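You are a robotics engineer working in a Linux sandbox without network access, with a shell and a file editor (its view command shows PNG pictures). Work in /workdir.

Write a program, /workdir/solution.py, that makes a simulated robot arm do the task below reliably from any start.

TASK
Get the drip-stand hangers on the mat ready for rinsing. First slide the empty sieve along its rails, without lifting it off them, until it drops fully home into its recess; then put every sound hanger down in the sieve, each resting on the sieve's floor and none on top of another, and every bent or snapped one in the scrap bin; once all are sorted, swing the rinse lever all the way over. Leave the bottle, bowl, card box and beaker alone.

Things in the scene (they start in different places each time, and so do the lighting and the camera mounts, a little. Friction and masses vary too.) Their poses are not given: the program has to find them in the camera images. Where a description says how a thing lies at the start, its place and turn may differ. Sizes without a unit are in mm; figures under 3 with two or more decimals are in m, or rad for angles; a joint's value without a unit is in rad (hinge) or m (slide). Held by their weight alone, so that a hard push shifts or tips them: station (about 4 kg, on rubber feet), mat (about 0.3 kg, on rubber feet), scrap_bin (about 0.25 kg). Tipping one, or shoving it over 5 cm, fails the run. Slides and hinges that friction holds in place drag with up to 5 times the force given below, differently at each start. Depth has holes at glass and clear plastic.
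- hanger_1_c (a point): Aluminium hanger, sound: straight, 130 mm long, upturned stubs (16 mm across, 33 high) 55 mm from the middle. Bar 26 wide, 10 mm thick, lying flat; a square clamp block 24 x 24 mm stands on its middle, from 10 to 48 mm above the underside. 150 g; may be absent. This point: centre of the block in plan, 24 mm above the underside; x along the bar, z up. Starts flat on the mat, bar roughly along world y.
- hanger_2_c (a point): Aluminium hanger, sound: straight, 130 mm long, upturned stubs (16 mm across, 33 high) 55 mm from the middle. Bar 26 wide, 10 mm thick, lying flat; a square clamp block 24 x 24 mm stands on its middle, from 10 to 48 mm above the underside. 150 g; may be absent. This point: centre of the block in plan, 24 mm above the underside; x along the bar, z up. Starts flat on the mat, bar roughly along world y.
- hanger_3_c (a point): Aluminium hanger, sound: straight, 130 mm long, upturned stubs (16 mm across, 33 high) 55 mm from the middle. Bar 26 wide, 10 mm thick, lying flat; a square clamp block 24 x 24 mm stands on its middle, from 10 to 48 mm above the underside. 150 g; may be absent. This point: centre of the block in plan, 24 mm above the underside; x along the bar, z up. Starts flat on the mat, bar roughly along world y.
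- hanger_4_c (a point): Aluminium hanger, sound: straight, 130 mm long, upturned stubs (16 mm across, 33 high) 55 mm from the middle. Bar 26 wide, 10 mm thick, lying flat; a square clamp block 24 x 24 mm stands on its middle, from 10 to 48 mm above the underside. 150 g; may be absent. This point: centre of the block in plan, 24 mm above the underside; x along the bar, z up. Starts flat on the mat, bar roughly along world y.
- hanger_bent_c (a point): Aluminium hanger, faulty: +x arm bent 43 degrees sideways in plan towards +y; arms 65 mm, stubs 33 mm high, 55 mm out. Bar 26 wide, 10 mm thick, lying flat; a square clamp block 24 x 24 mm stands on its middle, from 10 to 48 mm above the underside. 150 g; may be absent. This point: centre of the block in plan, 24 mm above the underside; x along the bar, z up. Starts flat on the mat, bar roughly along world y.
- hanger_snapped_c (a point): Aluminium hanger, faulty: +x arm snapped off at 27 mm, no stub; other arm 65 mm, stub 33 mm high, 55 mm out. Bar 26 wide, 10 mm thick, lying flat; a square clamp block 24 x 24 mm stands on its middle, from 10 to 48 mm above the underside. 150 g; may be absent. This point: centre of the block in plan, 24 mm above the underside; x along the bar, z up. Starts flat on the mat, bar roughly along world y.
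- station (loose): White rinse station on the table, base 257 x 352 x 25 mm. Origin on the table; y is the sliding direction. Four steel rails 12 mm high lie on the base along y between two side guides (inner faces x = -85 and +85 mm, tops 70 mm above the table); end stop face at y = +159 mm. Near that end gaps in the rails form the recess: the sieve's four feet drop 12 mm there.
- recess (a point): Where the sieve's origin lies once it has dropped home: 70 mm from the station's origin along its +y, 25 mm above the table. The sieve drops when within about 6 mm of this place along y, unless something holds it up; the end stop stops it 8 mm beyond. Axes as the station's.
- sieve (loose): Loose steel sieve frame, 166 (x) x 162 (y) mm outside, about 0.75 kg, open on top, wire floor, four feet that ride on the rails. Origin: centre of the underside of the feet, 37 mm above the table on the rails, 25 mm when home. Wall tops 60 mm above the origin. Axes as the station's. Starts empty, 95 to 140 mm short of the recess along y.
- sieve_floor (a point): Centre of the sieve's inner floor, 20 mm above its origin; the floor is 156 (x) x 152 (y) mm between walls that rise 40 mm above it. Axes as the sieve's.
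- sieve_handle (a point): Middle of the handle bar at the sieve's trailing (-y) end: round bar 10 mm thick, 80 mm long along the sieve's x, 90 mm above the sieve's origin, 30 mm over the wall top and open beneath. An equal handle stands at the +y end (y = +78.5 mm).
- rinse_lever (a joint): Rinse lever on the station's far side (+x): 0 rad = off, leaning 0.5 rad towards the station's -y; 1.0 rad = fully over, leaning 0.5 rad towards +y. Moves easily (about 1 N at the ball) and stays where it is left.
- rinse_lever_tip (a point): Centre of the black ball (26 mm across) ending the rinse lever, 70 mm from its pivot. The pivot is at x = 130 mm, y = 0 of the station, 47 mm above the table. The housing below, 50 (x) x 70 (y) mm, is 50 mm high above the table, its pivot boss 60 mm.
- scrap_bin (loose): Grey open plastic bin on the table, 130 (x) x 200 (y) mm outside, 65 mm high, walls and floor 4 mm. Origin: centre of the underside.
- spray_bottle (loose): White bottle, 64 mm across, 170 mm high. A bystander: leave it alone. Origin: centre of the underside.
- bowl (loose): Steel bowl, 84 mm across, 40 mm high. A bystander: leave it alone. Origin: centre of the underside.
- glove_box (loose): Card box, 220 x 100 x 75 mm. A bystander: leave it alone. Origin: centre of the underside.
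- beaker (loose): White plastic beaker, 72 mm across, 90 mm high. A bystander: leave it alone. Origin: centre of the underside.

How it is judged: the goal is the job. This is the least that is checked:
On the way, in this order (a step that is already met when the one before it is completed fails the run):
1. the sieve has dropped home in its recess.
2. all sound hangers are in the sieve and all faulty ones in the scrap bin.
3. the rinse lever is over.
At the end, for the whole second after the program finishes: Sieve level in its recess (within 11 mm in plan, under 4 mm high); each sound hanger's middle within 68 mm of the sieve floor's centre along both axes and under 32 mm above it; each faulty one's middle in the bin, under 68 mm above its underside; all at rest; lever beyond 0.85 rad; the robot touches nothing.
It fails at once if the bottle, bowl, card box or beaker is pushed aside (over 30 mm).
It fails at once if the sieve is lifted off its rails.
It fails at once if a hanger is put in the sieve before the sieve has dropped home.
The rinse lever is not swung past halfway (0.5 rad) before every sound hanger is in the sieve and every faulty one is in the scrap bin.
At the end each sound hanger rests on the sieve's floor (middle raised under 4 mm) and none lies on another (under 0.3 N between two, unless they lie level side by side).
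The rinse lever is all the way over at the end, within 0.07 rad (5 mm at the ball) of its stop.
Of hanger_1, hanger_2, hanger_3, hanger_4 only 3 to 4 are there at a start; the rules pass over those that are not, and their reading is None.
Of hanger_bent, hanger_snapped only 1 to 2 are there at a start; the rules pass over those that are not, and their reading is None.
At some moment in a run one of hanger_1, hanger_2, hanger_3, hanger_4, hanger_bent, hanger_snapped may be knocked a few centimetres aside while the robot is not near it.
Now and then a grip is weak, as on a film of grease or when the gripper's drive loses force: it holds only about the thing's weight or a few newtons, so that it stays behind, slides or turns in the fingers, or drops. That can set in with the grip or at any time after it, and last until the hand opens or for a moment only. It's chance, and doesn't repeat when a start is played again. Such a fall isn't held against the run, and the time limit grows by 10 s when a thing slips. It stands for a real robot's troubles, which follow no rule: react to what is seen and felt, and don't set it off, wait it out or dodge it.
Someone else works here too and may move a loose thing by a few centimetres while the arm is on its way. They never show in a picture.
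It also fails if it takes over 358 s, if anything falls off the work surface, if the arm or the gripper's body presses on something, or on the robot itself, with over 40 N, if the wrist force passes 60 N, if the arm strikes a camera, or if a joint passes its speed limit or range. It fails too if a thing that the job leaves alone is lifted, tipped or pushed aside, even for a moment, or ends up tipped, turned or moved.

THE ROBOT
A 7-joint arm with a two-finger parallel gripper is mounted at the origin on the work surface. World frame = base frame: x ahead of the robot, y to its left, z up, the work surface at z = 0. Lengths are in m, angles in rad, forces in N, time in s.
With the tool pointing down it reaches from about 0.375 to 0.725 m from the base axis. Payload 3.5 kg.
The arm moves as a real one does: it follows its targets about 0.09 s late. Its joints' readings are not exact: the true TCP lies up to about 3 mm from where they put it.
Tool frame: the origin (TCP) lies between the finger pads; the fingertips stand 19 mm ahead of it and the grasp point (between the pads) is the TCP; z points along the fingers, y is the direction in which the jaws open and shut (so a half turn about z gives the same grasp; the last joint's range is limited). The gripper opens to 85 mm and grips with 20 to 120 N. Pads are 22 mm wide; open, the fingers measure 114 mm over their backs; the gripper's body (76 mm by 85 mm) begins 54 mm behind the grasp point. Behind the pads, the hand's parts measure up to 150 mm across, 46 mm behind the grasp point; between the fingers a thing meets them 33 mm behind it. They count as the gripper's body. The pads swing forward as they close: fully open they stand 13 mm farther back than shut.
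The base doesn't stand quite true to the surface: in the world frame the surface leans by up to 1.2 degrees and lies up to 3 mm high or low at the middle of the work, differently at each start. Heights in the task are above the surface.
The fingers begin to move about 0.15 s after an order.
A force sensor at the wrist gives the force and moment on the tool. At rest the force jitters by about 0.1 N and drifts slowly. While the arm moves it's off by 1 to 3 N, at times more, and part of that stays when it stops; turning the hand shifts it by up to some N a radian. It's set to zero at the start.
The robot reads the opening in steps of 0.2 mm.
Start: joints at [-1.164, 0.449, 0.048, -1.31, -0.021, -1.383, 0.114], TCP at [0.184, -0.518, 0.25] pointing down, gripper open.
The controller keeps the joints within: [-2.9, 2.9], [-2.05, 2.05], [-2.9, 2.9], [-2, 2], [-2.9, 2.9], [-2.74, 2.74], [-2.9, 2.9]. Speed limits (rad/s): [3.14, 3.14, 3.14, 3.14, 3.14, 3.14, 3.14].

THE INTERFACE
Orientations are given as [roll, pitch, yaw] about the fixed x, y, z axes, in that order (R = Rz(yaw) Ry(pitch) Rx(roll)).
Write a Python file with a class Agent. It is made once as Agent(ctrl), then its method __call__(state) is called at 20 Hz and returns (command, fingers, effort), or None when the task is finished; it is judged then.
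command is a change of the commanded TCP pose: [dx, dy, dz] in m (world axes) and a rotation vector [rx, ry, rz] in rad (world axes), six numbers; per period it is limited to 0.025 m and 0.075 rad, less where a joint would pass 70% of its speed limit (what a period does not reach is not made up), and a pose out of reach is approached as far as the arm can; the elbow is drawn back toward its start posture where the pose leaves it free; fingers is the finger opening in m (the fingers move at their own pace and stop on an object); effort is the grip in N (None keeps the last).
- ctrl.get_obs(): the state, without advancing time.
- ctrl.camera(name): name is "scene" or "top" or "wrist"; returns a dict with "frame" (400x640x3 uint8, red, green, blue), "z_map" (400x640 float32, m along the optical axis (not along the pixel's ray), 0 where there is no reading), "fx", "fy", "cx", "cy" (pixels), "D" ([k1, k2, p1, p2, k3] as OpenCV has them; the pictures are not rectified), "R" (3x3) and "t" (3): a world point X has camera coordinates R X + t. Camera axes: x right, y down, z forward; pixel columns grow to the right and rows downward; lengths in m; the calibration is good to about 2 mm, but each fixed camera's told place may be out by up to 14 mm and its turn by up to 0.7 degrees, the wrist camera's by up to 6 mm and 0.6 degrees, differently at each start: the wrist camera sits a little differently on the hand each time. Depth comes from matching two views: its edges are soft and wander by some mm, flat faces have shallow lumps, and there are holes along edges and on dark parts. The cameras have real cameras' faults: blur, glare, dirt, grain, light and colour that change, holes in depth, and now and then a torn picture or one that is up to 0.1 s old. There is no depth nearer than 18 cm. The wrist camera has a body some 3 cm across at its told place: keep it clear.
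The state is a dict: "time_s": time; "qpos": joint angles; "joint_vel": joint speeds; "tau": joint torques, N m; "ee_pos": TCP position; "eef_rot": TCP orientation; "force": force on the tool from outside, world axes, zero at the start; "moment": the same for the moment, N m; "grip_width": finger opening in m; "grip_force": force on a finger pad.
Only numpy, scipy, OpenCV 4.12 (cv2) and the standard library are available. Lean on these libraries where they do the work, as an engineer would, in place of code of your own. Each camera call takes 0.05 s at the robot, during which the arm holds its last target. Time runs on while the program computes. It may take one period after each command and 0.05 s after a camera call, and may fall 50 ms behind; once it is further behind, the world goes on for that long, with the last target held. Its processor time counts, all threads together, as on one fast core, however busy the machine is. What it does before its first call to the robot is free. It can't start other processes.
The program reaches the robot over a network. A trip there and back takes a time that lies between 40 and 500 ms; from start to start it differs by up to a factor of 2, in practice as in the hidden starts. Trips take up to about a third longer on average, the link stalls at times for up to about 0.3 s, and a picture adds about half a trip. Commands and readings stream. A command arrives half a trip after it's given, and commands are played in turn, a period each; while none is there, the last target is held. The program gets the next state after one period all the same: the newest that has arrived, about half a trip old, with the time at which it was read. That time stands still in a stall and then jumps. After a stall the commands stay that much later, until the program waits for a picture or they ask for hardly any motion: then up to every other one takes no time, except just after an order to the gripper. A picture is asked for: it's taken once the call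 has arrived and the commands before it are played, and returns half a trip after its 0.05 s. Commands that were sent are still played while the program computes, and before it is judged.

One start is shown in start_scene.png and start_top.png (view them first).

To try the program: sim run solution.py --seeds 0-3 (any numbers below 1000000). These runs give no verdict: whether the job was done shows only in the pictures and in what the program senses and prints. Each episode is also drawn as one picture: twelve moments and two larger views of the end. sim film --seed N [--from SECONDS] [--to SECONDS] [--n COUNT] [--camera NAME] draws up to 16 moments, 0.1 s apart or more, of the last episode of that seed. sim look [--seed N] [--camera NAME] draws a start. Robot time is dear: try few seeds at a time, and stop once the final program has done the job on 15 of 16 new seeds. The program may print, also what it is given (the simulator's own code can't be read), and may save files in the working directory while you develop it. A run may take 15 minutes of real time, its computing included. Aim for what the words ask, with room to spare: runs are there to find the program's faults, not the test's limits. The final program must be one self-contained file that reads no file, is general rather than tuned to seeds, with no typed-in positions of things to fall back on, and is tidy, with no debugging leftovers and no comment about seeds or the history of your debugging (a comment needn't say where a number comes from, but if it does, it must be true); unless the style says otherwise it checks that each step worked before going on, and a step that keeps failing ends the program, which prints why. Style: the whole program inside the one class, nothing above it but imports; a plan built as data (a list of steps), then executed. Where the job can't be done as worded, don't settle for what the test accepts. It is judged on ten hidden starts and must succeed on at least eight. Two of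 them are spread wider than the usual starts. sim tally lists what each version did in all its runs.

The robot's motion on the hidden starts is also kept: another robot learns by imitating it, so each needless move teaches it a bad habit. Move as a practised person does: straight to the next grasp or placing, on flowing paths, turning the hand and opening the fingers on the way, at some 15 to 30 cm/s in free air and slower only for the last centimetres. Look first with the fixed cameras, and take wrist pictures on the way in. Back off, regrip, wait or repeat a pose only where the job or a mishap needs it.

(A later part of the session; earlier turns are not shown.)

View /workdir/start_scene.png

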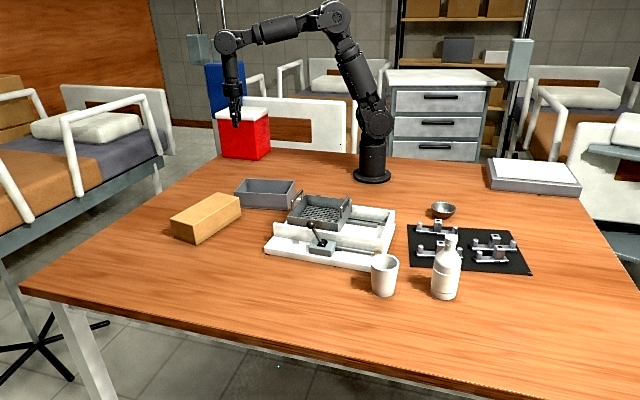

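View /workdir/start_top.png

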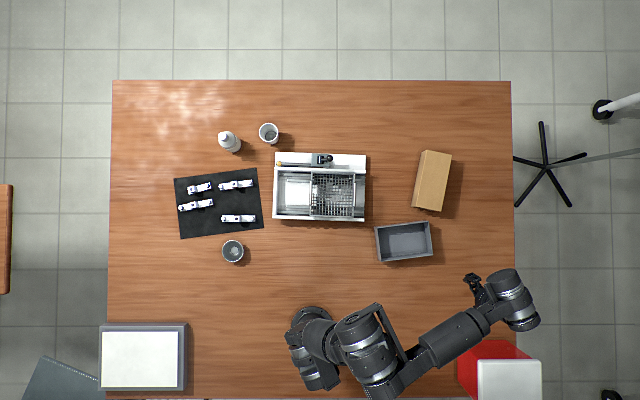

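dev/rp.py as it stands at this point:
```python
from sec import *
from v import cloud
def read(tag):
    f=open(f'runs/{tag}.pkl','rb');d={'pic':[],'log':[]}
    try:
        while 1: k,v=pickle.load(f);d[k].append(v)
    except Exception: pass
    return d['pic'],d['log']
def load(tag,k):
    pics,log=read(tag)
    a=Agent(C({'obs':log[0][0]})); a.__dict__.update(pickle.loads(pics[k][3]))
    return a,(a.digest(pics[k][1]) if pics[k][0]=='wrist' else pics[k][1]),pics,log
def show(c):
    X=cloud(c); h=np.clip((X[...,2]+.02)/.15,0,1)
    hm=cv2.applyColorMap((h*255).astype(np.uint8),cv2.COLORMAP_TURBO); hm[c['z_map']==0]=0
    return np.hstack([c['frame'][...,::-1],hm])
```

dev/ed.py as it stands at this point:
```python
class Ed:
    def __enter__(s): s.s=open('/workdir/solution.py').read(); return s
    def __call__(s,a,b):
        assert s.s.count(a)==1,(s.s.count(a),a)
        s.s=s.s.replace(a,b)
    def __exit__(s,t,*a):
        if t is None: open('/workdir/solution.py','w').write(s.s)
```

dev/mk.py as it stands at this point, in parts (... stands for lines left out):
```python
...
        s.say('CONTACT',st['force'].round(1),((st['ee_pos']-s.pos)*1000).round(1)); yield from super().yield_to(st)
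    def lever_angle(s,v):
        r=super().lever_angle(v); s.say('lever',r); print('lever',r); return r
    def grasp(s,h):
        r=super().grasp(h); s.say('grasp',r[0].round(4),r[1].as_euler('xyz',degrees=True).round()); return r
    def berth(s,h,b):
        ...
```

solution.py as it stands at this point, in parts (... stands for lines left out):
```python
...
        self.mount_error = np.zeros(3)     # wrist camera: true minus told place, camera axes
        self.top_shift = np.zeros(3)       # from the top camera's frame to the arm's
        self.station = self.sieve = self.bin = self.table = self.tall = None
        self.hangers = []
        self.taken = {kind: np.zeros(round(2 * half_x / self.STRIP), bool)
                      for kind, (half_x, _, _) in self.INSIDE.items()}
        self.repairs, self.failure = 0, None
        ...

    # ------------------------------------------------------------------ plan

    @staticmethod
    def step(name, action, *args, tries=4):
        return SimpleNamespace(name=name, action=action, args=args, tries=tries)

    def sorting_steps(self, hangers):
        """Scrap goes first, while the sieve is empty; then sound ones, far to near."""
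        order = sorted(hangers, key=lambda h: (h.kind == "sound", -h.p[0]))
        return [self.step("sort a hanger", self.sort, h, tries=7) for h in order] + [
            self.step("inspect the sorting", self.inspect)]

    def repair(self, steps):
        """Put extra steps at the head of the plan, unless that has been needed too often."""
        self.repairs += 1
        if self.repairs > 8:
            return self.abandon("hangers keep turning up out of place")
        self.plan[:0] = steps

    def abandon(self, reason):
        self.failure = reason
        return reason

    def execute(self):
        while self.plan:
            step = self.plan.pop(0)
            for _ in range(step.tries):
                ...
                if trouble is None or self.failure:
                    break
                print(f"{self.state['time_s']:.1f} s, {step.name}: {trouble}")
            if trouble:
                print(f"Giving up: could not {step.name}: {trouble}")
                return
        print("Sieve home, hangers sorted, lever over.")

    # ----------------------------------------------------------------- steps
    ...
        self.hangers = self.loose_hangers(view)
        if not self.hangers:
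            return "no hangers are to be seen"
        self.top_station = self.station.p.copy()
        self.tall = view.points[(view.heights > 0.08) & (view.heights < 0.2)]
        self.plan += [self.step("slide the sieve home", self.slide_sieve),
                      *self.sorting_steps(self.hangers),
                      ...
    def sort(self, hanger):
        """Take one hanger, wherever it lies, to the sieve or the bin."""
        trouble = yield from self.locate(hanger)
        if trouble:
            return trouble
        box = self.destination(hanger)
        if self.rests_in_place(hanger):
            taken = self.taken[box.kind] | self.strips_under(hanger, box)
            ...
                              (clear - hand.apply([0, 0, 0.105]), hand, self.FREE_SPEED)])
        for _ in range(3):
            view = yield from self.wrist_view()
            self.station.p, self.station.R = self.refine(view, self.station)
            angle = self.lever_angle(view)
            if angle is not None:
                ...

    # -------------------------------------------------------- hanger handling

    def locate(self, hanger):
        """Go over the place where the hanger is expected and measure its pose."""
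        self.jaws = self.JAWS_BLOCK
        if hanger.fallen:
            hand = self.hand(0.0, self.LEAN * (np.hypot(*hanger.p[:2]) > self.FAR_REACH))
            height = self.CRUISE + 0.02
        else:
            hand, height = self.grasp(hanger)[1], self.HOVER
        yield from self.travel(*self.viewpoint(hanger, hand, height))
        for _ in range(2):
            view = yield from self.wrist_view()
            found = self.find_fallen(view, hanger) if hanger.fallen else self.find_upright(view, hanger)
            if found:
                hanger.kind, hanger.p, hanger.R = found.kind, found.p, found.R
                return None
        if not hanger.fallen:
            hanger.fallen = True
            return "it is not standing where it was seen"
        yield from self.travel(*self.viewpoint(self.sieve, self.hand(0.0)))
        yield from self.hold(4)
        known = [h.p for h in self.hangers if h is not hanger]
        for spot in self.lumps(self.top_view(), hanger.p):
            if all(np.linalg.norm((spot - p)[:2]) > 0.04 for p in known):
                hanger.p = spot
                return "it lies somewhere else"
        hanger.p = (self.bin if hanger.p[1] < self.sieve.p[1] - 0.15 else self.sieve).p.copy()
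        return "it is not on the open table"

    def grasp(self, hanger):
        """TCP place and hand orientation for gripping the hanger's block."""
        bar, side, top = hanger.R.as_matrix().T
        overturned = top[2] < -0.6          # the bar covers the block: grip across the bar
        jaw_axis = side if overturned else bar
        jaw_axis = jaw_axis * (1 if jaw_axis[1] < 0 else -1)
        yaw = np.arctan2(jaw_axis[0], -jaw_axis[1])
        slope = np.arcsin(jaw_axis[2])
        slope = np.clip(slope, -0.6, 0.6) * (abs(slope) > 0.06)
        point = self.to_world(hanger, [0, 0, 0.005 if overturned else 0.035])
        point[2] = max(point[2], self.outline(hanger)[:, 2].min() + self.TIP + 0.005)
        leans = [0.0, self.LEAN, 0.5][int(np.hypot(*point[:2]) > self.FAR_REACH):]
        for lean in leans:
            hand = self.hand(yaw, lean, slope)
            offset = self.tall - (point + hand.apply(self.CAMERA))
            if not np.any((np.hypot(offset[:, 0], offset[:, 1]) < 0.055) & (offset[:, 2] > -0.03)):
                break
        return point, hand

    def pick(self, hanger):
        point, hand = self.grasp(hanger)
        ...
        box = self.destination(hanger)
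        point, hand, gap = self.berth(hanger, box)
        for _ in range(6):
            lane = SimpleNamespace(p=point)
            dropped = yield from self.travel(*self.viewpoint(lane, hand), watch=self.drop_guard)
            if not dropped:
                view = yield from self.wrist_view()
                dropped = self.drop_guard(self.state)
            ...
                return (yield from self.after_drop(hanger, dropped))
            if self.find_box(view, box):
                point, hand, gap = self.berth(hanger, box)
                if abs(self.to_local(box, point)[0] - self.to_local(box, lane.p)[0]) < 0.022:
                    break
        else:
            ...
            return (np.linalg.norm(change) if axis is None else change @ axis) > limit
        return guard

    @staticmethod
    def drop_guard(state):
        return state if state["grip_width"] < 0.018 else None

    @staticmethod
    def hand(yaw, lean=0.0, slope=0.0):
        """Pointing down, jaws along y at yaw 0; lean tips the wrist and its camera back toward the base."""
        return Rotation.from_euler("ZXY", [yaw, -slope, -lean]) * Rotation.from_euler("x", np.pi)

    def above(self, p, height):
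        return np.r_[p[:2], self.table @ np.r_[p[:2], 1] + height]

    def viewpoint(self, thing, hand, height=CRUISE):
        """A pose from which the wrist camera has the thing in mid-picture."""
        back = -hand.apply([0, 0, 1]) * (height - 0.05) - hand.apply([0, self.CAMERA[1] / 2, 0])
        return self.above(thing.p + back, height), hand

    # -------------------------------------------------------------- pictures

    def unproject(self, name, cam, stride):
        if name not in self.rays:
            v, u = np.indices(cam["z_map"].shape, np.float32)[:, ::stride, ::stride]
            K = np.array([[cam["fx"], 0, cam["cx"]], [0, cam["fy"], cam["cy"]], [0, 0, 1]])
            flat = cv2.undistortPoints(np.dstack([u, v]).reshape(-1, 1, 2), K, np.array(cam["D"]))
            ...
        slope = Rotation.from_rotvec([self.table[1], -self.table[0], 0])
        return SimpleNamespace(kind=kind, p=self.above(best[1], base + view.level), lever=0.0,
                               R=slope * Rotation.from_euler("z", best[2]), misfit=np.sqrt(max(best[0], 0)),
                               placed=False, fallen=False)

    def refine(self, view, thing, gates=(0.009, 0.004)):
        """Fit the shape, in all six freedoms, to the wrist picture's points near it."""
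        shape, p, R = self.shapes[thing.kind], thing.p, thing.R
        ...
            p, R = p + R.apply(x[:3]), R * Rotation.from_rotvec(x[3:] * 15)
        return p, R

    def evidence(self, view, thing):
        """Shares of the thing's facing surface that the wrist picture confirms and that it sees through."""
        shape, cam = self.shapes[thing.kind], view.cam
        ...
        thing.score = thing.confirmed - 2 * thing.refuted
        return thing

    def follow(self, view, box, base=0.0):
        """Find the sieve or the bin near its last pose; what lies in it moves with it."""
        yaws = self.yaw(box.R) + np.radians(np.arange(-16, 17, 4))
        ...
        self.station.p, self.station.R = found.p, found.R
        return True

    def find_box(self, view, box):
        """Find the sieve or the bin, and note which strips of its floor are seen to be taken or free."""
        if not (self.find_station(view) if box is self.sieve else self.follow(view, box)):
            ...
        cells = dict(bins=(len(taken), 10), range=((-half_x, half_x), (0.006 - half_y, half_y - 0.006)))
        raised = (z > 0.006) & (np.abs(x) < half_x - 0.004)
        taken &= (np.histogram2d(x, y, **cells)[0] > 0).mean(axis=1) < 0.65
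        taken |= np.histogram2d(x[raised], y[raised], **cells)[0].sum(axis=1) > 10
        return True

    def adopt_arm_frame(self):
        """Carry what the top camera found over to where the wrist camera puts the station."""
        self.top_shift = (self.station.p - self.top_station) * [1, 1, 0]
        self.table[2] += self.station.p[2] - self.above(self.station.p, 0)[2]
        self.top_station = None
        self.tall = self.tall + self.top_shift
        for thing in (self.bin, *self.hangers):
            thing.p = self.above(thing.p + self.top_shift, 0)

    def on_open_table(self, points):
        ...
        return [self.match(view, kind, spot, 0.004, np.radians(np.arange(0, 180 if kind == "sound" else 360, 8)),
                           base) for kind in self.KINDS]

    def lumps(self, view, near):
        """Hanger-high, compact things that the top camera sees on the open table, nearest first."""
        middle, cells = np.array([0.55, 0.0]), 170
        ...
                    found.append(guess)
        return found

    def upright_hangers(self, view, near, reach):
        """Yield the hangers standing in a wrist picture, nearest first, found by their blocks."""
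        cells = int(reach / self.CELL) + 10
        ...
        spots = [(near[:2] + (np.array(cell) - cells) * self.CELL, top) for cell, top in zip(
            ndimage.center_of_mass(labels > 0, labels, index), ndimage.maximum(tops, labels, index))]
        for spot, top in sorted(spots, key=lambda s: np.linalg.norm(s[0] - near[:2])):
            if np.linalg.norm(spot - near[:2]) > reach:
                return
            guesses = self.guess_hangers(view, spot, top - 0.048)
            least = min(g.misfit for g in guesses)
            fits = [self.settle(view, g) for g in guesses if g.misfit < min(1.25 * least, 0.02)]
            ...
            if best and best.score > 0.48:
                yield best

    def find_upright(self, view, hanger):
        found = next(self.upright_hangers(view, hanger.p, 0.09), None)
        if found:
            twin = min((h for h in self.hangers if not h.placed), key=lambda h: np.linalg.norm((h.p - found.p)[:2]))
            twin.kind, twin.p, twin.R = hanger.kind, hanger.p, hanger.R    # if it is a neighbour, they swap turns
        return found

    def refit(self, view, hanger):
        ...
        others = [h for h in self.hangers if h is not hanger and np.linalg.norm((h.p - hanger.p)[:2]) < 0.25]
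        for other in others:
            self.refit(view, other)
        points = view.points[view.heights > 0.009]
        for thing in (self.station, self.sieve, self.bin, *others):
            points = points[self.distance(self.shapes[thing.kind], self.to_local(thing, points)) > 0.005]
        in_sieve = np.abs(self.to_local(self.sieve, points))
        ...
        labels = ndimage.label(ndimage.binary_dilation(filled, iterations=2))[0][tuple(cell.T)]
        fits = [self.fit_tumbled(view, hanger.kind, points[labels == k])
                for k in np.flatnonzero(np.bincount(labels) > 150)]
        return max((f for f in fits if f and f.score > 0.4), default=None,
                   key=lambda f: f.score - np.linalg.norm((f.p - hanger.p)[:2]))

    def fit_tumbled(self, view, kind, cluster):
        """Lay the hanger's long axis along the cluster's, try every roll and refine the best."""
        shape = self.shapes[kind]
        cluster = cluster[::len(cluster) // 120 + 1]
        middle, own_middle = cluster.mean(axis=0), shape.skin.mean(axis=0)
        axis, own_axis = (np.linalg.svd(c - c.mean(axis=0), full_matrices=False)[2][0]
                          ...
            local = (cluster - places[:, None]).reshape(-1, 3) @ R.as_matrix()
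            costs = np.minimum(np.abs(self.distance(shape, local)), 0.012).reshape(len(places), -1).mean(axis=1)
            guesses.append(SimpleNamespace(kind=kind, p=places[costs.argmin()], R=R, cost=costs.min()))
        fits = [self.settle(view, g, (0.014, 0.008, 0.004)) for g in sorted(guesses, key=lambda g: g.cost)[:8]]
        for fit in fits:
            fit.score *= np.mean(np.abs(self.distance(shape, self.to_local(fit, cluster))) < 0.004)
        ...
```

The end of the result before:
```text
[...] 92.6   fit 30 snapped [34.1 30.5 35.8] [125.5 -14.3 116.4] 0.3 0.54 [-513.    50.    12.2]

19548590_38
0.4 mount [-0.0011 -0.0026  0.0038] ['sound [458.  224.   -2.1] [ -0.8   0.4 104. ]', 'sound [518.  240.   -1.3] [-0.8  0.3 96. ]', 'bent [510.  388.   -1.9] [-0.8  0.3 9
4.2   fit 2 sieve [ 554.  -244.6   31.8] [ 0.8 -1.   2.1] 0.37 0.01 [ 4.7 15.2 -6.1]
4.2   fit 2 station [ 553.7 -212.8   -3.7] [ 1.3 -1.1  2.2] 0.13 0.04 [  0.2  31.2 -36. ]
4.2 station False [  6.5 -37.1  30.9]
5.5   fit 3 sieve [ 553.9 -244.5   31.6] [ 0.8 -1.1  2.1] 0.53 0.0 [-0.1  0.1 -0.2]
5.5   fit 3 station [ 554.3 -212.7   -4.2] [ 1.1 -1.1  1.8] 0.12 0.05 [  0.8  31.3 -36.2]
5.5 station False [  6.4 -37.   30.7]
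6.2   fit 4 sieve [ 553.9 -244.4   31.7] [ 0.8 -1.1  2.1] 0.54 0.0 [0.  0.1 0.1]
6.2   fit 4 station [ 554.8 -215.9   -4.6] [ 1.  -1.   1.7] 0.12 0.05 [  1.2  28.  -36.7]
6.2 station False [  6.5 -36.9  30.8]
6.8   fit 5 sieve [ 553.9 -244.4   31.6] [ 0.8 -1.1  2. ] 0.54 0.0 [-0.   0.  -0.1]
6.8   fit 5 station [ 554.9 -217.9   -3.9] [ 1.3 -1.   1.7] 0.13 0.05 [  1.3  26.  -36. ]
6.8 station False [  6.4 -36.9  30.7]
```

```bash
cd /workdir/dev; python3 - <<'E'
from rp import *
p1,_=read('19548498_89');p2,_=read('19548497_31');p3,_=read('19548590_38')
cv2.imwrite('a.png',np.vstack([show(p1[k][1]) for k in(3,21,23,24)]))
cv2.imwrite('b.png',np.vstack([show(p2[13][1]),show(p1[26][1]),show(p1[29][1]),show(p1[30][1])]))
E
grep -E "^(67.8|87.9|89)" runs/19548498_89.txt | cut -c1-120
```

View /workdir/dev/a.png

View /workdir/dev/b.png

```text
67.8   fit 23 sound [287.  261.2  24.5] [-89.7   0.7 -79.9] 0.21 0.69 [-231.4  210.7   -1.1]
67.8   fit 23 sound [291.5 259.7  24.4] [ 88.8   1.1 104.4] 0.24 0.69 [-227.1  208.8   -1.3]
67.8   fit 23 sound [284.4 262.9  24.6] [89.5 -0.6 96.6] 0.23 0.69 [-233.7  212.8   -1.1]
67.8   fit 23 sound [286.3 261.8  24.4] [-89.1   0.4 -80.5] 0.22 0.68 [-231.9  211.4   -1.3]
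67.8   fit 23 sound [297.8 264.   15.2] [-78.3  -3.3 -74.2] 0.22 0.62 [-220.2  212.3  -10.3]
67.8   fit 23 sound [297.  264.9  14. ] [ 75.9   2.7 102.8] 0.22 0.61 [-220.8  213.3  -11.5]
67.8   fit 23 sound [270.2 303.6  21.9] [ 90.6   2.3 133. ] 0.19 0.37 [-243.4  254.7   -4.3]
67.8   fit 23 sound [278.4 317.   -1.3] [-95.6 -26.  -69.4] 0.21 0.13 [-233.5  267.   -27.4]
67.8   fit 23 sound [363.2 503.2   2.6] [ -3.3   0.6 -78.2] 0.81 0.03 [-129.1  442.9  -23.2]
67.8   fit 23 sound [363.2 503.2   2.6] [  3.3  -0.6 101.8] 0.81 0.03 [-129.1  442.9  -23.2]
67.8   fit 23 sound [363.2 503.2   2.6] [  3.3  -0.6 101.8] 0.81 0.03 [-129.1  442.9  -23.2]
67.8   fit 23 sound [363.3 503.3   2.5] [ -3.4   0.6 -78.2] 0.79 0.04 [-129.   443.1  -23.2]
67.8   fit 23 sound [363.3 503.3   2.5] [ -3.4   0.6 -78.2] 0.8 0.04 [-129.1  443.1  -23.2]
67.8   fit 23 sound [363.2 503.2   2.6] [  3.3  -0.6 101.8] 0.81 0.03 [-129.1  442.9  -23.2]
67.8   fit 23 sound [363.2 503.3   2.5] [  3.4  -0.6 101.8] 0.79 0.03 [-129.1  443.1  -23.2]
67.8   fit 23 sound [363.3 503.4   2.5] [ -3.3   0.5 -78.4] 0.81 0.03 [-129.   443.2  -23.2]
67.8 grasp [0.3654 0.5035 0.0375] [180.   0.  12.]
87.9   fit 30 sound [270.  280.7  23.8] [-87.9   1.4 -19.5] 0.22 0.69 [-246.1  232.    -2.3]
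87.9   fit 30 sound [270.  280.6  23.5] [ 87.   -1.4 160.9] 0.23 0.68 [-246.1  231.8   -2.6]
87.9   fit 30 sound [270.8 277.5  24.1] [ 88.3  -1.6 164.2] 0.22 0.69 [-245.7  228.7   -1.9]
87.9   fit 30 sound [269.8 282.9  23.5] [-87.7   1.3 -22.5] 0.25 0.66 [-246.1  234.2   -2.5]
87.9   fit 30 sound [275.7 292.9  10.4] [-87.6 -12.9 -37.5] 0.28 0.44 [-238.9  243.4  -15.6]
87.9   fit 30 sound [276.6 293.1  10.3] [ 87.6  12.7 143.3] 0.3 0.45 [-238.   243.5  -15.7]
87.9   fit 30 sound [294.6 308.8  -6. ] [-25.7   5.5 157.7] 0.4 0.31 [-218.2  257.1  -31.8]
87.9   fit 30 sound [294.4 308.6  -5. ] [ 21.7  -5.2 -23.4] 0.34 0.4 [-218.4  256.9  -30.8]
87.9   fit 30 sound [361.5 504.8   1.8] [  3.4  -0.3 101.8] 0.9 0.02 [-130.6  444.7  -24. ]
87.9   fit 30 sound [361.5 504.8   1.8] [ -3.4   0.3 -78.2] 0.9 0.02 [-130.6  444.7  -24. ]
87.9   fit 30 sound [361.5 504.8   1.8] [ -3.4   0.3 -78.2] 0.9 0.02 [-130.6  444.7  -24. ]
87.9   fit 30 sound [361.5 504.8   1.8] [  3.4  -0.3 101.8] 0.9 0.02 [-130.6  444.7  -24. ]
87.9   fit 30 sound [361.7 504.5   1.7] [  3.6  -0.4 102. ] 0.92 0.01 [-130.5  444.5  -24. ]
87.9   fit 30 sound [361.7 504.5   1.7] [ -3.6   0.4 -78. ] 0.92 0.01 [-130.5  444.5  -24. ]
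87.9   fit 30 sound [361.5 504.8   1.8] [  3.4  -0.3 101.8] 0.9 0.02 [-130.6  444.7  -24. ]
87.9   fit 30 sound [361.5 504.8   1.8] [ -3.4   0.3 -78.2] 0.9 0.02 [-130.6  444.7  -24. ]
87.9 grasp [0.3639 0.5048 0.0367] [180.   0.  12.]
```

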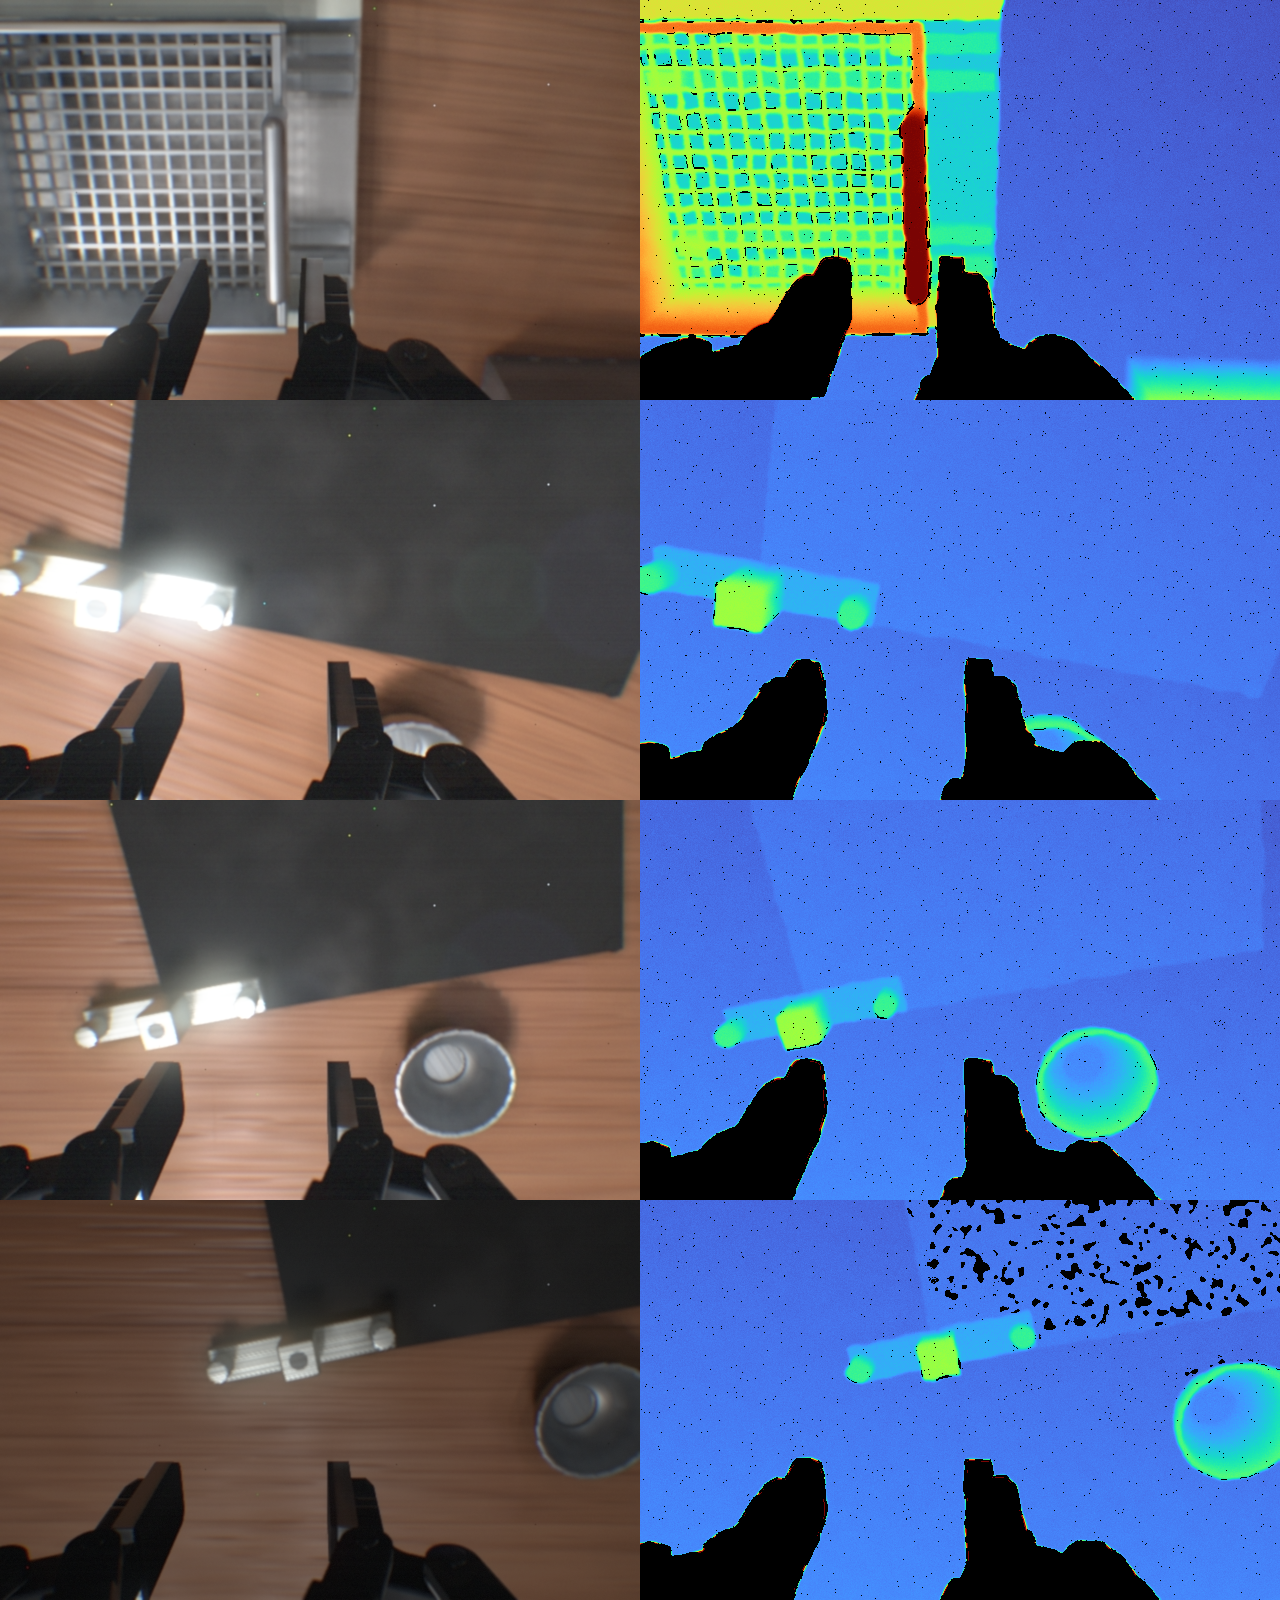

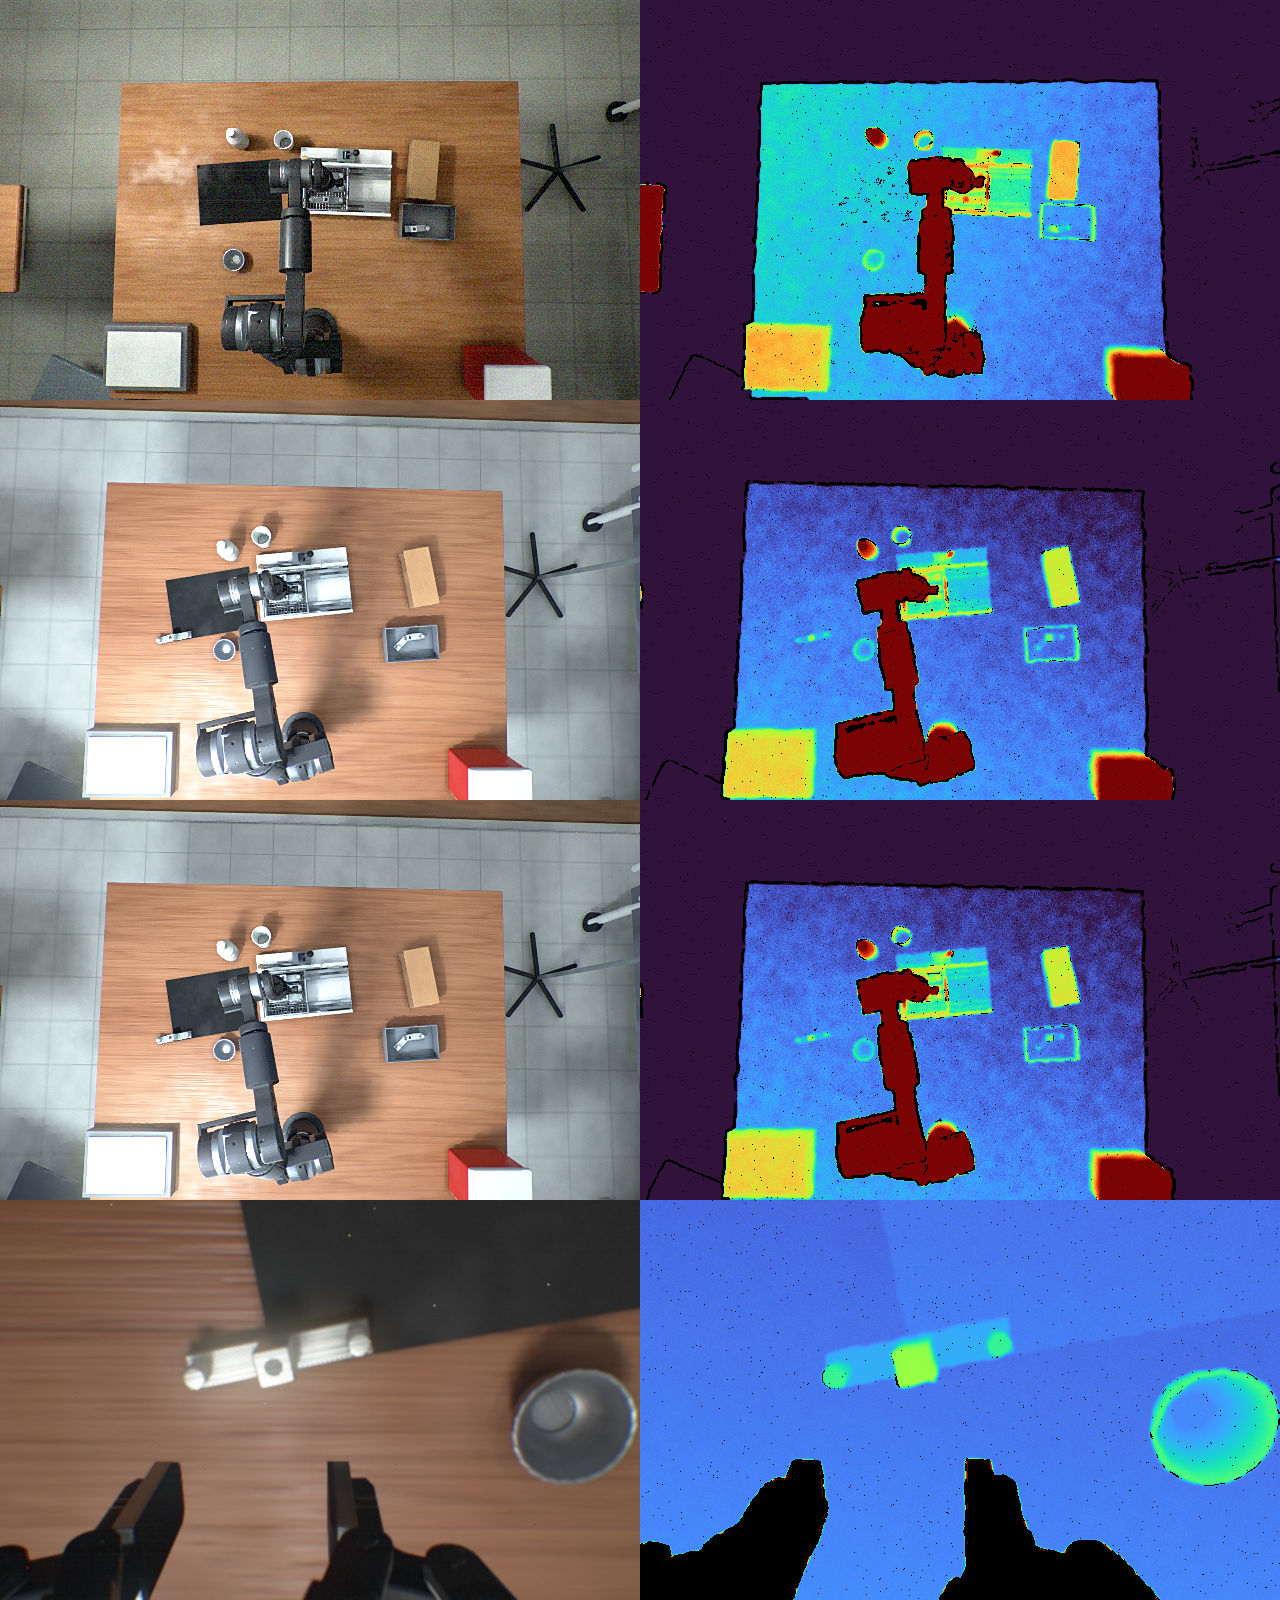

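```bash
cd /workdir/dev; cat >> ed.py <<'E'
    def cut(s,a,b,new):
        assert s.s.count(a)==1,(s.s.count(a),a)
        i=s.s.index(a); j=s.s.index(b,i); s.s=s.s[:i]+new+s.s[j:]
E
python3 - <<'E'
from ed import *
with Ed() as rep:
  cut=rep.cut
  cut("    def refine(","    def evidence",'''    def refine(self, view, thing, gates):
        """Fit the shape to the wrist picture's points, taking those within each gate in turn.

        The first round keeps the tilt as guessed; later ones have all six freedoms.
        """
        shape, p, R = self.shapes[thing.kind], thing.p, thing.R
        count = 600 if thing.kind in self.KINDS else 1400
        low, high = shape.corners.min(axis=0) - 0.01, shape.corners.max(axis=0) + 0.01
        clouds = [view.points, view.air]
        if thing.kind == "station":
            clouds = [c[(np.abs(self.to_local(self.sieve, c)) > [0.084, 0.084, 0.1]).any(axis=1)] for c in clouds]
        for round_, gate in enumerate(gates):
            pose = SimpleNamespace(kind=thing.kind, p=p, R=R)
            eye = self.to_local(pose, -view.t @ view.cam["R"])
            ground = self.outline(pose)[:, 2].min() + (-0.01 if thing.kind in self.INSIDE else 0.007)
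            solid, air = (self.to_local(pose, c[c[:, 2] > ground]) for c in clouds)
            solid, air = (self.thinned(c[((c > low) & (c < high)).all(axis=1)], 4 * count) for c in (solid, air))
            solid = self.thinned(solid[self.facing_distance(shape, solid, eye) < gate], count)
            air = self.thinned(air[self.distance(shape, air) < gate], count // 3)
            if len(solid) < 40:
                break
            # Turns are scaled to shift a point 65 mm out as far as the same amount of travel does.
            freedoms = np.diag([1, 1, 1, 15, 15, 15])[[0, 1, 2, 5] if round_ == 0 else slice(None)]

            def residuals(x):
                change = x @ freedoms
                turn = cv2.Rodrigues(change[3:])[0]
                return np.r_[self.facing_distance(shape, (solid - change[:3]) @ turn, eye),
                             np.minimum(self.distance(shape, (air - change[:3]) @ turn), 0), 0.5 * x]
            change = optimize.least_squares(residuals, np.zeros(len(freedoms)), loss="cauchy", f_scale=gate / 4,
                                            x_scale=0.002, ftol=2e-3, gtol=None, max_nfev=10).x @ freedoms
            p, R = p + R.apply(change[:3]), R * Rotation.from_rotvec(change[3:])
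        return p, R

    @staticmethod
    def thinned(points, most):
        return points[::len(points) // most + 1]

''')
  cut("    def follow(","    def find_box",'''    def follow(self, view, box, bases=(0.0,)):
        """Find the sieve or the bin at its last pose or near it; what lies in it moves with it."""
        found = self.settle(view, SimpleNamespace(kind=box.kind, p=box.p, R=box.R), (0.005, 0.003))
        if found.confirmed < 0.2 or found.refuted > 0.1 * found.confirmed:
            yaws = self.yaw(box.R) + np.radians(np.arange(-16, 17, 4))
            found = max([found] + [self.settle(view, self.match(view, box.kind, box.p, 0.07, yaws, base))
                                   for base in bases], key=lambda f: f.score)
        if found.confirmed < 0.15 or found.refuted > 0.25 * found.confirmed:
            return False
        turn = Rotation.from_euler("z", self.yaw(found.R) - self.yaw(box.R))
        for hanger in self.contents(box):
            hanger.p, hanger.R = found.p + turn.apply(hanger.p - box.p), turn * hanger.R
        box.p, box.R = found.p, found.R
        return True

    def find_station(self, view):
        """Find the sieve, then the station beneath it by trying places along the rails."""
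        last = self.to_local(self.station, self.sieve.p)
        if not self.follow(view, self.sieve, (0.025, 0.037) if last[1] > 0.04 else (0.037,)):
            return False
        level = Rotation.from_euler("z", self.yaw(self.sieve.R) - self.yaw(self.station.R)) * self.station.R
        self.station.p = self.sieve.p - level.apply(last)
        guesses = [SimpleNamespace(kind="station", R=level, p=self.sieve.p - level.apply([0, y, z]))
                   for y in last[1] + np.arange(-0.048, 0.049, 0.004)
                   for z in ((0.025, 0.031, 0.037) if abs(y - self.RECESS[1]) < 0.012 else (0.037,))]
        found = self.settle(view, max(guesses, key=lambda g: np.dot(self.evidence(view, g), [1, -2])),
                            (0.006, 0.005, 0.003))
        if found.confirmed < 0.05 or found.refuted > 0.15 * found.confirmed:
            return False
        self.station.p, self.station.R = found.p, found.R
        return True

''')
  rep("self.refine(view, self.station)","self.refine(view, self.station, (0.006, 0.003))")
  rep('''.sum(axis=1) > 10
''','''.sum(axis=1) > 10
        taken &= ndimage.binary_opening(taken, np.ones(3))
''')
  rep('''            lane = SimpleNamespace(p=point)
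            dropped = yield from self.travel(*self.viewpoint(lane, hand), watch=self.drop_guard)
''','''            lookout = min(self.to_local(box, point)[0] + 0.015, 0.005)    # the held hanger hides what is behind it
            spot = SimpleNamespace(p=self.to_world(box, [lookout, 0, 0]))
            dropped = yield from self.travel(*self.viewpoint(spot, hand), watch=self.drop_guard)
''')
  rep('''if abs(self.to_local(box, point)[0] - self.to_local(box, lane.p)[0]) < 0.022:''','''if -0.024 < self.to_local(box, point)[0] - self.to_local(box, spot.p)[0] < 0.075:''')
  rep('''        self.top_station = self.station.p.copy()
''','''        self.clutter = [p for p in self.lumps(view) if self.is_new(p, [h.p for h in self.hangers], 0.075)]
        self.top_station = self.station.p.copy()
''')
  rep("        self.hangers = []\n","        self.hangers, self.clutter = [], []\n")
  rep('''        self.tall = self.tall + self.top_shift
''','''        self.tall = self.tall + self.top_shift
        self.clutter = [p + self.top_shift for p in self.clutter]
''')
  cut("    def locate(","    def grasp(",'''    def locate(self, hanger):
        """Go over the place where the hanger is expected and measure its pose."""
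        self.jaws = self.JAWS_BLOCK
        misses = 0
        for _ in range(4):
            if hanger.fallen:
                hand = self.hand(0.0, self.LEAN * (np.hypot(*hanger.p[:2]) > self.FAR_REACH))
                height = self.CRUISE + 0.02
            else:
                hand, height = self.grasp(hanger)[1], self.HOVER
            yield from self.travel(*self.viewpoint(hanger, hand, height))
            view = yield from self.wrist_view()
            found = (not hanger.fallen and self.find_upright(view, hanger)) or self.find_fallen(view, hanger)
            if found:
                off_centre = np.linalg.norm((found.p - hanger.p)[:2])
                hanger.kind, hanger.p, hanger.R, hanger.seen = found.kind, found.p, found.R, True
                if off_centre < 0.05:       # farther out, an arm may be out of sight
                    return None
            else:
                misses += 1
                if misses == 2:
                    break
        if not hanger.seen and len(self.hangers) > 4:
            self.hangers.remove(hanger)
            return None
        hanger.fallen = True
        return (yield from self.search(hanger))

    def search(self, hanger):
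        """Pick the next place to look for a lost hanger: a new lump on the table, or the sieve or bin."""
        self.clutter.append(hanger.p)
        others = [h.p for h in self.hangers if h is not hanger]
        aside = self.bin if hanger.p[1] > self.station.p[1] - 0.05 else self.sieve
        for step_aside in (False, True):
            if step_aside:
                yield from self.travel(*self.viewpoint(aside, self.hand(0.0)))
            yield from self.hold(3)
            spots = [p for p in self.lumps(self.top_view())
                     if self.is_new(p, self.clutter, 0.035) and self.is_new(p, others, 0.07)]
            if spots:
                hanger.p = min(spots, key=lambda p: np.linalg.norm((p - hanger.p)[:2]))
                return "it lies somewhere else"
        spots = [box.p for box in (self.sieve, self.bin, self.station) if self.is_new(box.p, self.clutter, 0.02)]
        hanger.p = min(spots or [self.sieve.p], key=lambda p: np.linalg.norm((p - hanger.p)[:2])).copy()
        return "it is not on the open table"

''')
  rep('''        if trouble:
            return trouble
        box = self.destination(hanger)
''','''        if trouble or not hanger.seen:
            return trouble
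        box = self.destination(hanger)
''')
  rep("placed=False, fallen=False)","placed=False, fallen=False, seen=False)")
  rep("self.hangers.remove(hanger)","self.hangers = [h for h in self.hangers if h is not hanger]")
  cut("    def lumps(","    def upright_hangers",'''    @staticmethod
    def is_new(spot, known, radius):
        return all(np.linalg.norm((spot - p)[:2]) > radius for p in known)

    def lumps(self, view):
        """Tops of hanger-high, compact things that the top camera sees on the open table."""
        middle, cells = np.array([0.55, 0.0]), 170
        grid, seen = self.height_map(view, middle, cells)
        smooth = self.smoothed(grid, seen, 1.5)
        peaks = (smooth == ndimage.maximum_filter(smooth, 9)) & (smooth > 0.016) & (smooth < 0.065) \\
            & (smooth - ndimage.grey_opening(smooth, 15) > 0.012) & (ndimage.uniform_filter(seen, 11) > 0.5) \\
            & (ndimage.maximum_filter(grid, 13) < 0.09)
        spots = np.array([self.above(middle + (cell - cells) * self.CELL, smooth[tuple(cell)])
                          for cell in np.argwhere(peaks)]).reshape(-1, 3)
        return spots[self.on_open_table(spots) & (np.abs(np.hypot(*spots[:, :2].T) - 0.56) < 0.26)]

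    def loose_hangers(self, view):
        """Hangers standing on the open table, from the top camera."""
        guesses = [min(self.guess_hangers(view, spot, 0.0), key=lambda g: g.misfit) for spot in self.lumps(view)
                   if spot[2] > self.above(spot, 0.036)[2] and self.is_new(spot, self.clutter, 0.02)]
        return [g for g in guesses if g.misfit < 0.0135]

''')
  cut("    def find_upright","    def refit",'''    def find_upright(self, view, hanger):
        """The nearest standing hanger that is not accounted for by another one."""
        others = [h.p for h in self.hangers if h is not hanger]
        return next(self.upright_hangers(view, hanger.p, 0.15, others), None)

''')
  rep("def upright_hangers(self, view, near, reach):","def upright_hangers(self, view, near, reach, known=()):")
  rep('''            if np.linalg.norm(spot - near[:2]) > reach:
                return
''','''            distance = np.linalg.norm(spot - near[:2])
            if distance > reach or not self.is_new(np.r_[spot, 0], known, min(distance, 0.025)):
                continue
''')
  rep('''        points = view.points[view.heights > 0.009]
''','''        cells = 80
        grid, seen = self.height_map(view, hanger.p, cells)
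        ground = ndimage.grey_opening(np.where(seen > 0, grid, 0.2), 17)
        cell = np.clip(np.rint((view.points[:, :2] - hanger.p[:2]) / self.CELL).astype(int) + cells, 0, 2 * cells)
        points = view.points[(view.heights > ground[tuple(cell.T)] + 0.005) & (view.heights < 0.17)]
''')
  rep("if f and f.score > 0.4), default","if f and f.score > 0.45), default")
  rep("cluster = cluster[::len(cluster) // 120 + 1]","cluster = self.thinned(cluster, 120)")
  rep("[:8]]","[:6]]")
  rep("(0.014, 0.008, 0.004)","(0.014, 0.01, 0.004)")
s=open('mk.py').read().replace("'taken')","'taken','clutter')");open('mk.py','w').write(s)
E
cat > t3.py <<'E'
from rp import *
def st(tag,ks):
  for k in ks:
    a,v,pics,log=load(tag,k);t=time.process_time()
    r=a.find_box(v,a.sieve);print(tag,k,r,round(time.process_time()-t,2),a.sieve.p*1000,a.sieve.R.as_euler('xyz',degrees=True).round(1),a.station.p*1000,a.station.R.as_euler('xyz',degrees=True).round(1),a.to_local(a.station,a.sieve.p)*1000)
st('19548498_89',(2,3,5,6,7,11,12,18,20,31));st('19548590_38',(2,3));st('19548497_31',(2,3,7,11));st('19548538_96',(2,3,15,17))
for k in (21,24,27,30):
    a,v,pics,log=load('19548498_89',k);h=[h for h in a.hangers if not h.placed][0];t=time.process_time()
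    f=a.find_fallen(v,h);print(k,f and (sh(a,f),f.score),time.process_time()-t);f=a.find_upright(v,h);print(f and sh(a,f))
for tag,k in(('19548497_31',13),('19548498_89',26),('19548498_89',1)):
    a,c,pics,log=load(tag,k);a.ctrl.d['top']=[c]
    if a.station is None: run(a.survey());print([sh(a,h) for h in a.hangers],a.clutter)
    v=a.top_view();print(a.lumps(v),[sh(a,h) for h in a.loose_hangers(v)])
E
OMP_NUM_THREADS=1 python3 t3.py
```

```text
19548498_89 2 True 0.1 [555.2981 -46.2723  33.4563] [0.5 1.1 6. ] [549.39     3.1139  -2.7956] [0.6 1.1 6. ] [  0.0138 -49.3192  36.8202]
19548498_89 3 True 0.05 [555.2698 -46.0352  33.4888] [0.5 1.2 6. ] [551.2799   3.6612  -3.0059] [0.5 1.1 5.5] [ -1.4746 -49.4985  36.9492]
19548498_89 5 True 0.08 [543.1029  61.7379  32.8046] [0.5 1.3 6.5] [546.6092   4.6166  -4.679 ] [0.5 1.1 6.2] [ 1.9422 57.4814 37.0442]
19548498_89 6 True 0.07 [544.0371  62.1846  33.3698] [0.3 1.2 6.5] [548.0283   7.2354  -4.0126] [0.5 1.2 5.9] [ 0.8906 55.4075 36.9053]
19548498_89 7 True 0.17 [538.4973  76.8918  20.6761] [0.5 1.2 6. ] [547.1969   5.2983  -4.8589] [0.5 1.2 5.8] [-1.9693 72.3275 24.864 ]
19548498_89 11 True 0.07 [539.2279  76.8646  21.5365] [0.5 1.4 6.1] [548.2456   6.987   -4.0575] [0.5 1.3 5.8] [-2.4639 70.6606 24.9046]
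19548498_89 12 True 0.06 [538.9459  76.9052  21.652 ] [0.5 1.6 6.1] [548.3121   6.8306  -4.0604] [0.5 1.2 5.8] [-2.8059 70.8989 24.9957]
19548498_89 18 True 0.07 [538.5221  76.9246  20.8136] [0.4 1.2 6. ] [547.0989   6.5262  -4.8263] [0.5 1.2 5.8] [-1.9272 71.1409 24.9431]
19548498_89 20 True 0.14 [539.2675  76.7178  20.7549] [0.5 1.1 6.2] [547.0468   5.7923  -4.8371] [0.4 1.2 5.9] [-0.943  71.5471 25.0202]
19548498_89 31 True 0.06 [539.0433  76.4319  20.9511] [0.5 1.  6.1] [547.0774   5.8733  -4.6625] [0.4 1.2 6.2] [-0.8854 71.2112 25.046 ]
19548590_38 2 True 0.12 [ 554.0195 -244.6136   31.7911] [ 0.8 -1.1  2. ] [ 552.8653 -193.5519   -3.8101] [ 1.1 -1.1  2.2] [ -0.1423 -50.405   36.543 ]
19548590_38 3 True 0.07 [ 553.8709 -244.5972   31.5598] [ 0.8 -1.1  2.1] [ 553.6148 -194.0355   -3.934 ] [ 1.1 -1.1  1.9] [ -0.7197 -49.8589  36.4683]
19548497_31 2 True 0.11 [ 542.4842 -147.7696   34.7016] [ 0.9 -0.2 -2.9] [ 544.8095 -109.8071   -1.3404] [ 0.9 -0.2 -3.1] [ -0.1932 -37.4397  36.6582]
19548497_31 3 True 0.17 [544.9985 -37.9844  23.9075] [ 0.8 -0.1 -2. ] [ 540.6081 -108.5164   -1.8159] [ 0.8 -0.  -2.6] [ 1.1378 71.0251 24.6957]
19548497_31 7 True 0.08 [544.834  -37.3995  23.7244] [ 0.9 -0.2 -1.9] [ 540.4987 -108.3899   -1.9958] [ 0.9 -0.1 -2.6] [ 1.1183 71.5005 24.625 ]
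19548497_31 11 True 0.07 [544.8254 -38.72    24.0659] [ 0.8 -0.1 -2. ] [ 541.0254 -109.2554   -1.6879] [ 0.8 -0.1 -2.8] [ 0.3435 70.9866 24.7734]
19548538_96 2 True 0.06 [587.8178 -64.0196  36.0958] [ 1.4  0.2 -3. ] [589.4975 -35.8885  -0.0698] [ 1.5  0.2 -3.2] [ -0.2305 -27.2049  36.9048]
19548538_96 3 True 0.19 [591.1552  35.6204  23.5675] [ 1.4  0.4 -3.2] [586.7381 -34.2969  -3.0511] [ 1.5  0.3 -3. ] [ 0.6317 70.7198 24.7951]
19548538_96 15 True 0.07 [590.4657  35.6097  23.5101] [ 1.4  0.5 -3.1] [587.2559 -33.9037  -3.2293] [ 1.5  0.3 -3.1] [-0.6816 70.2497 24.9383]
19548538_96 17 True 0.08 [591.0659  35.9584  23.5686] [ 1.5  0.2 -3.2] [586.7723 -33.757   -3.1746] [ 1.5  0.3 -3. ] [ 0.5391 70.5262 24.8923]
21 ('sound [363.8259 503.3428   2.6547] [ -3.4   0.3 -78.7] confirmed=0.8247 refuted=0.0325', np.float64(0.7597402597402597)) 0.12675143800000033
sound [363.7306 503.4271   2.6561] [  3.7  -0.5 101.4] misfit=0.0098 confirmed=0.8312 refuted=0.0195
24 None 0.46794022
sound [362.0833 503.1438   1.4409] [  2.5  -0.4 102.5] misfit=0.0090 confirmed=0.8849 refuted=0.0288
27 None 0.4461214129999993
sound [361.7419 504.4698   1.6556] [  3.1  -0.3 102. ] misfit=0.0094 confirmed=0.8993 refuted=0.0216
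30 ('sound [361.6665 504.3029   1.726 ] [ -3.3   0.3 -78.1] confirmed=0.9137 refuted=0.0072', np.float64(0.8992805755395683)) 0.29623660800000007
sound [361.813  504.0988   1.6622] [  3.   -0.2 101.9] misfit=0.0092 confirmed=0.8777 refuted=0.0072
[[0.27   0.352  0.032 ]
 [0.306  0.328  0.0321]
 [0.706  0.108  0.0525]] []
[[ 0.314  -0.524   0.042 ]
 [ 0.326   0.328   0.0322]
 [ 0.346   0.264   0.0258]
 [ 0.358   0.544   0.0253]
 [ 0.362   0.292   0.0282]
 [ 0.37   -0.524   0.0415]
 [ 0.37    0.488   0.0478]
 [ 0.382   0.436   0.0296]
 [ 0.414  -0.516   0.0378]
 [ 0.734   0.144   0.0481]
 [ 0.778   0.18    0.0586]] ['snapped [ 374.     -524.       -4.0237] [ -1.2   0.4 -96. ] misfit=0.0128', 'sound [370.     488.       5.1923] [  1.   -0.8 104. ] misfit=0.0096', 'snapped [ 418.     -520.       -4.9006] [ -1.2   0.4 -96. ] misfit=0.0114']
['sound [398.    444.      7.161] [  0.9  -0.9 112. ] misfit=0.0099', 'sound [430.     300.       5.1974] [ 1.1 -0.6 96. ] misfit=0.0100', 'bent [478.     460.       5.6454] [ 1.1 -0.6 96. ] misfit=0.0099', 'sound [506.     304.       3.6565] [ 1.1 -0.6 96. ] misfit=0.0091', 'sound [562.    324.      2.675] [ 1.1 -0.6 96. ] misfit=0.0097'] [array([0.282, 0.344, 0.037]), array([0.326 , 0.352 , 0.0345]), array([0.718 , 0.172 , 0.0515])]
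[[0.282  0.344  0.037 ]
 [0.326  0.352  0.0345]
 [0.382  0.496  0.0321]
 [0.398  0.444  0.0527]
 [0.418  0.396  0.0291]
 [0.422  0.348  0.0271]
 [0.426  0.3    0.0534]
 [0.438  0.244  0.0309]
 [0.438  0.5    0.0297]
 [0.478  0.46   0.0501]
 [0.486  0.408  0.0311]
 [0.498  0.356  0.0294]
 [0.506  0.3    0.047 ]
 [0.51   0.248  0.0239]
 [0.55   0.38   0.0255]
 [0.562  0.32   0.0488]
 [0.57   0.272  0.0255]
 [0.718  0.172  0.0515]] ['sound [398.    444.      7.161] [  0.9  -0.9 112. ] misfit=0.0099', 'sound [430.     300.       5.1974] [ 1.1 -0.6 96. ] misfit=0.0100', 'bent [478.     460.       5.6454] [ 1.1 -0.6 96. ] misfit=0.0099', 'sound [506.     304.       3.6565] [ 1.1 -0.6 96. ] misfit=0.0091', 'sound [562.    324.      2.675] [ 1.1 -0.6 96. ] misfit=0.0097']
```

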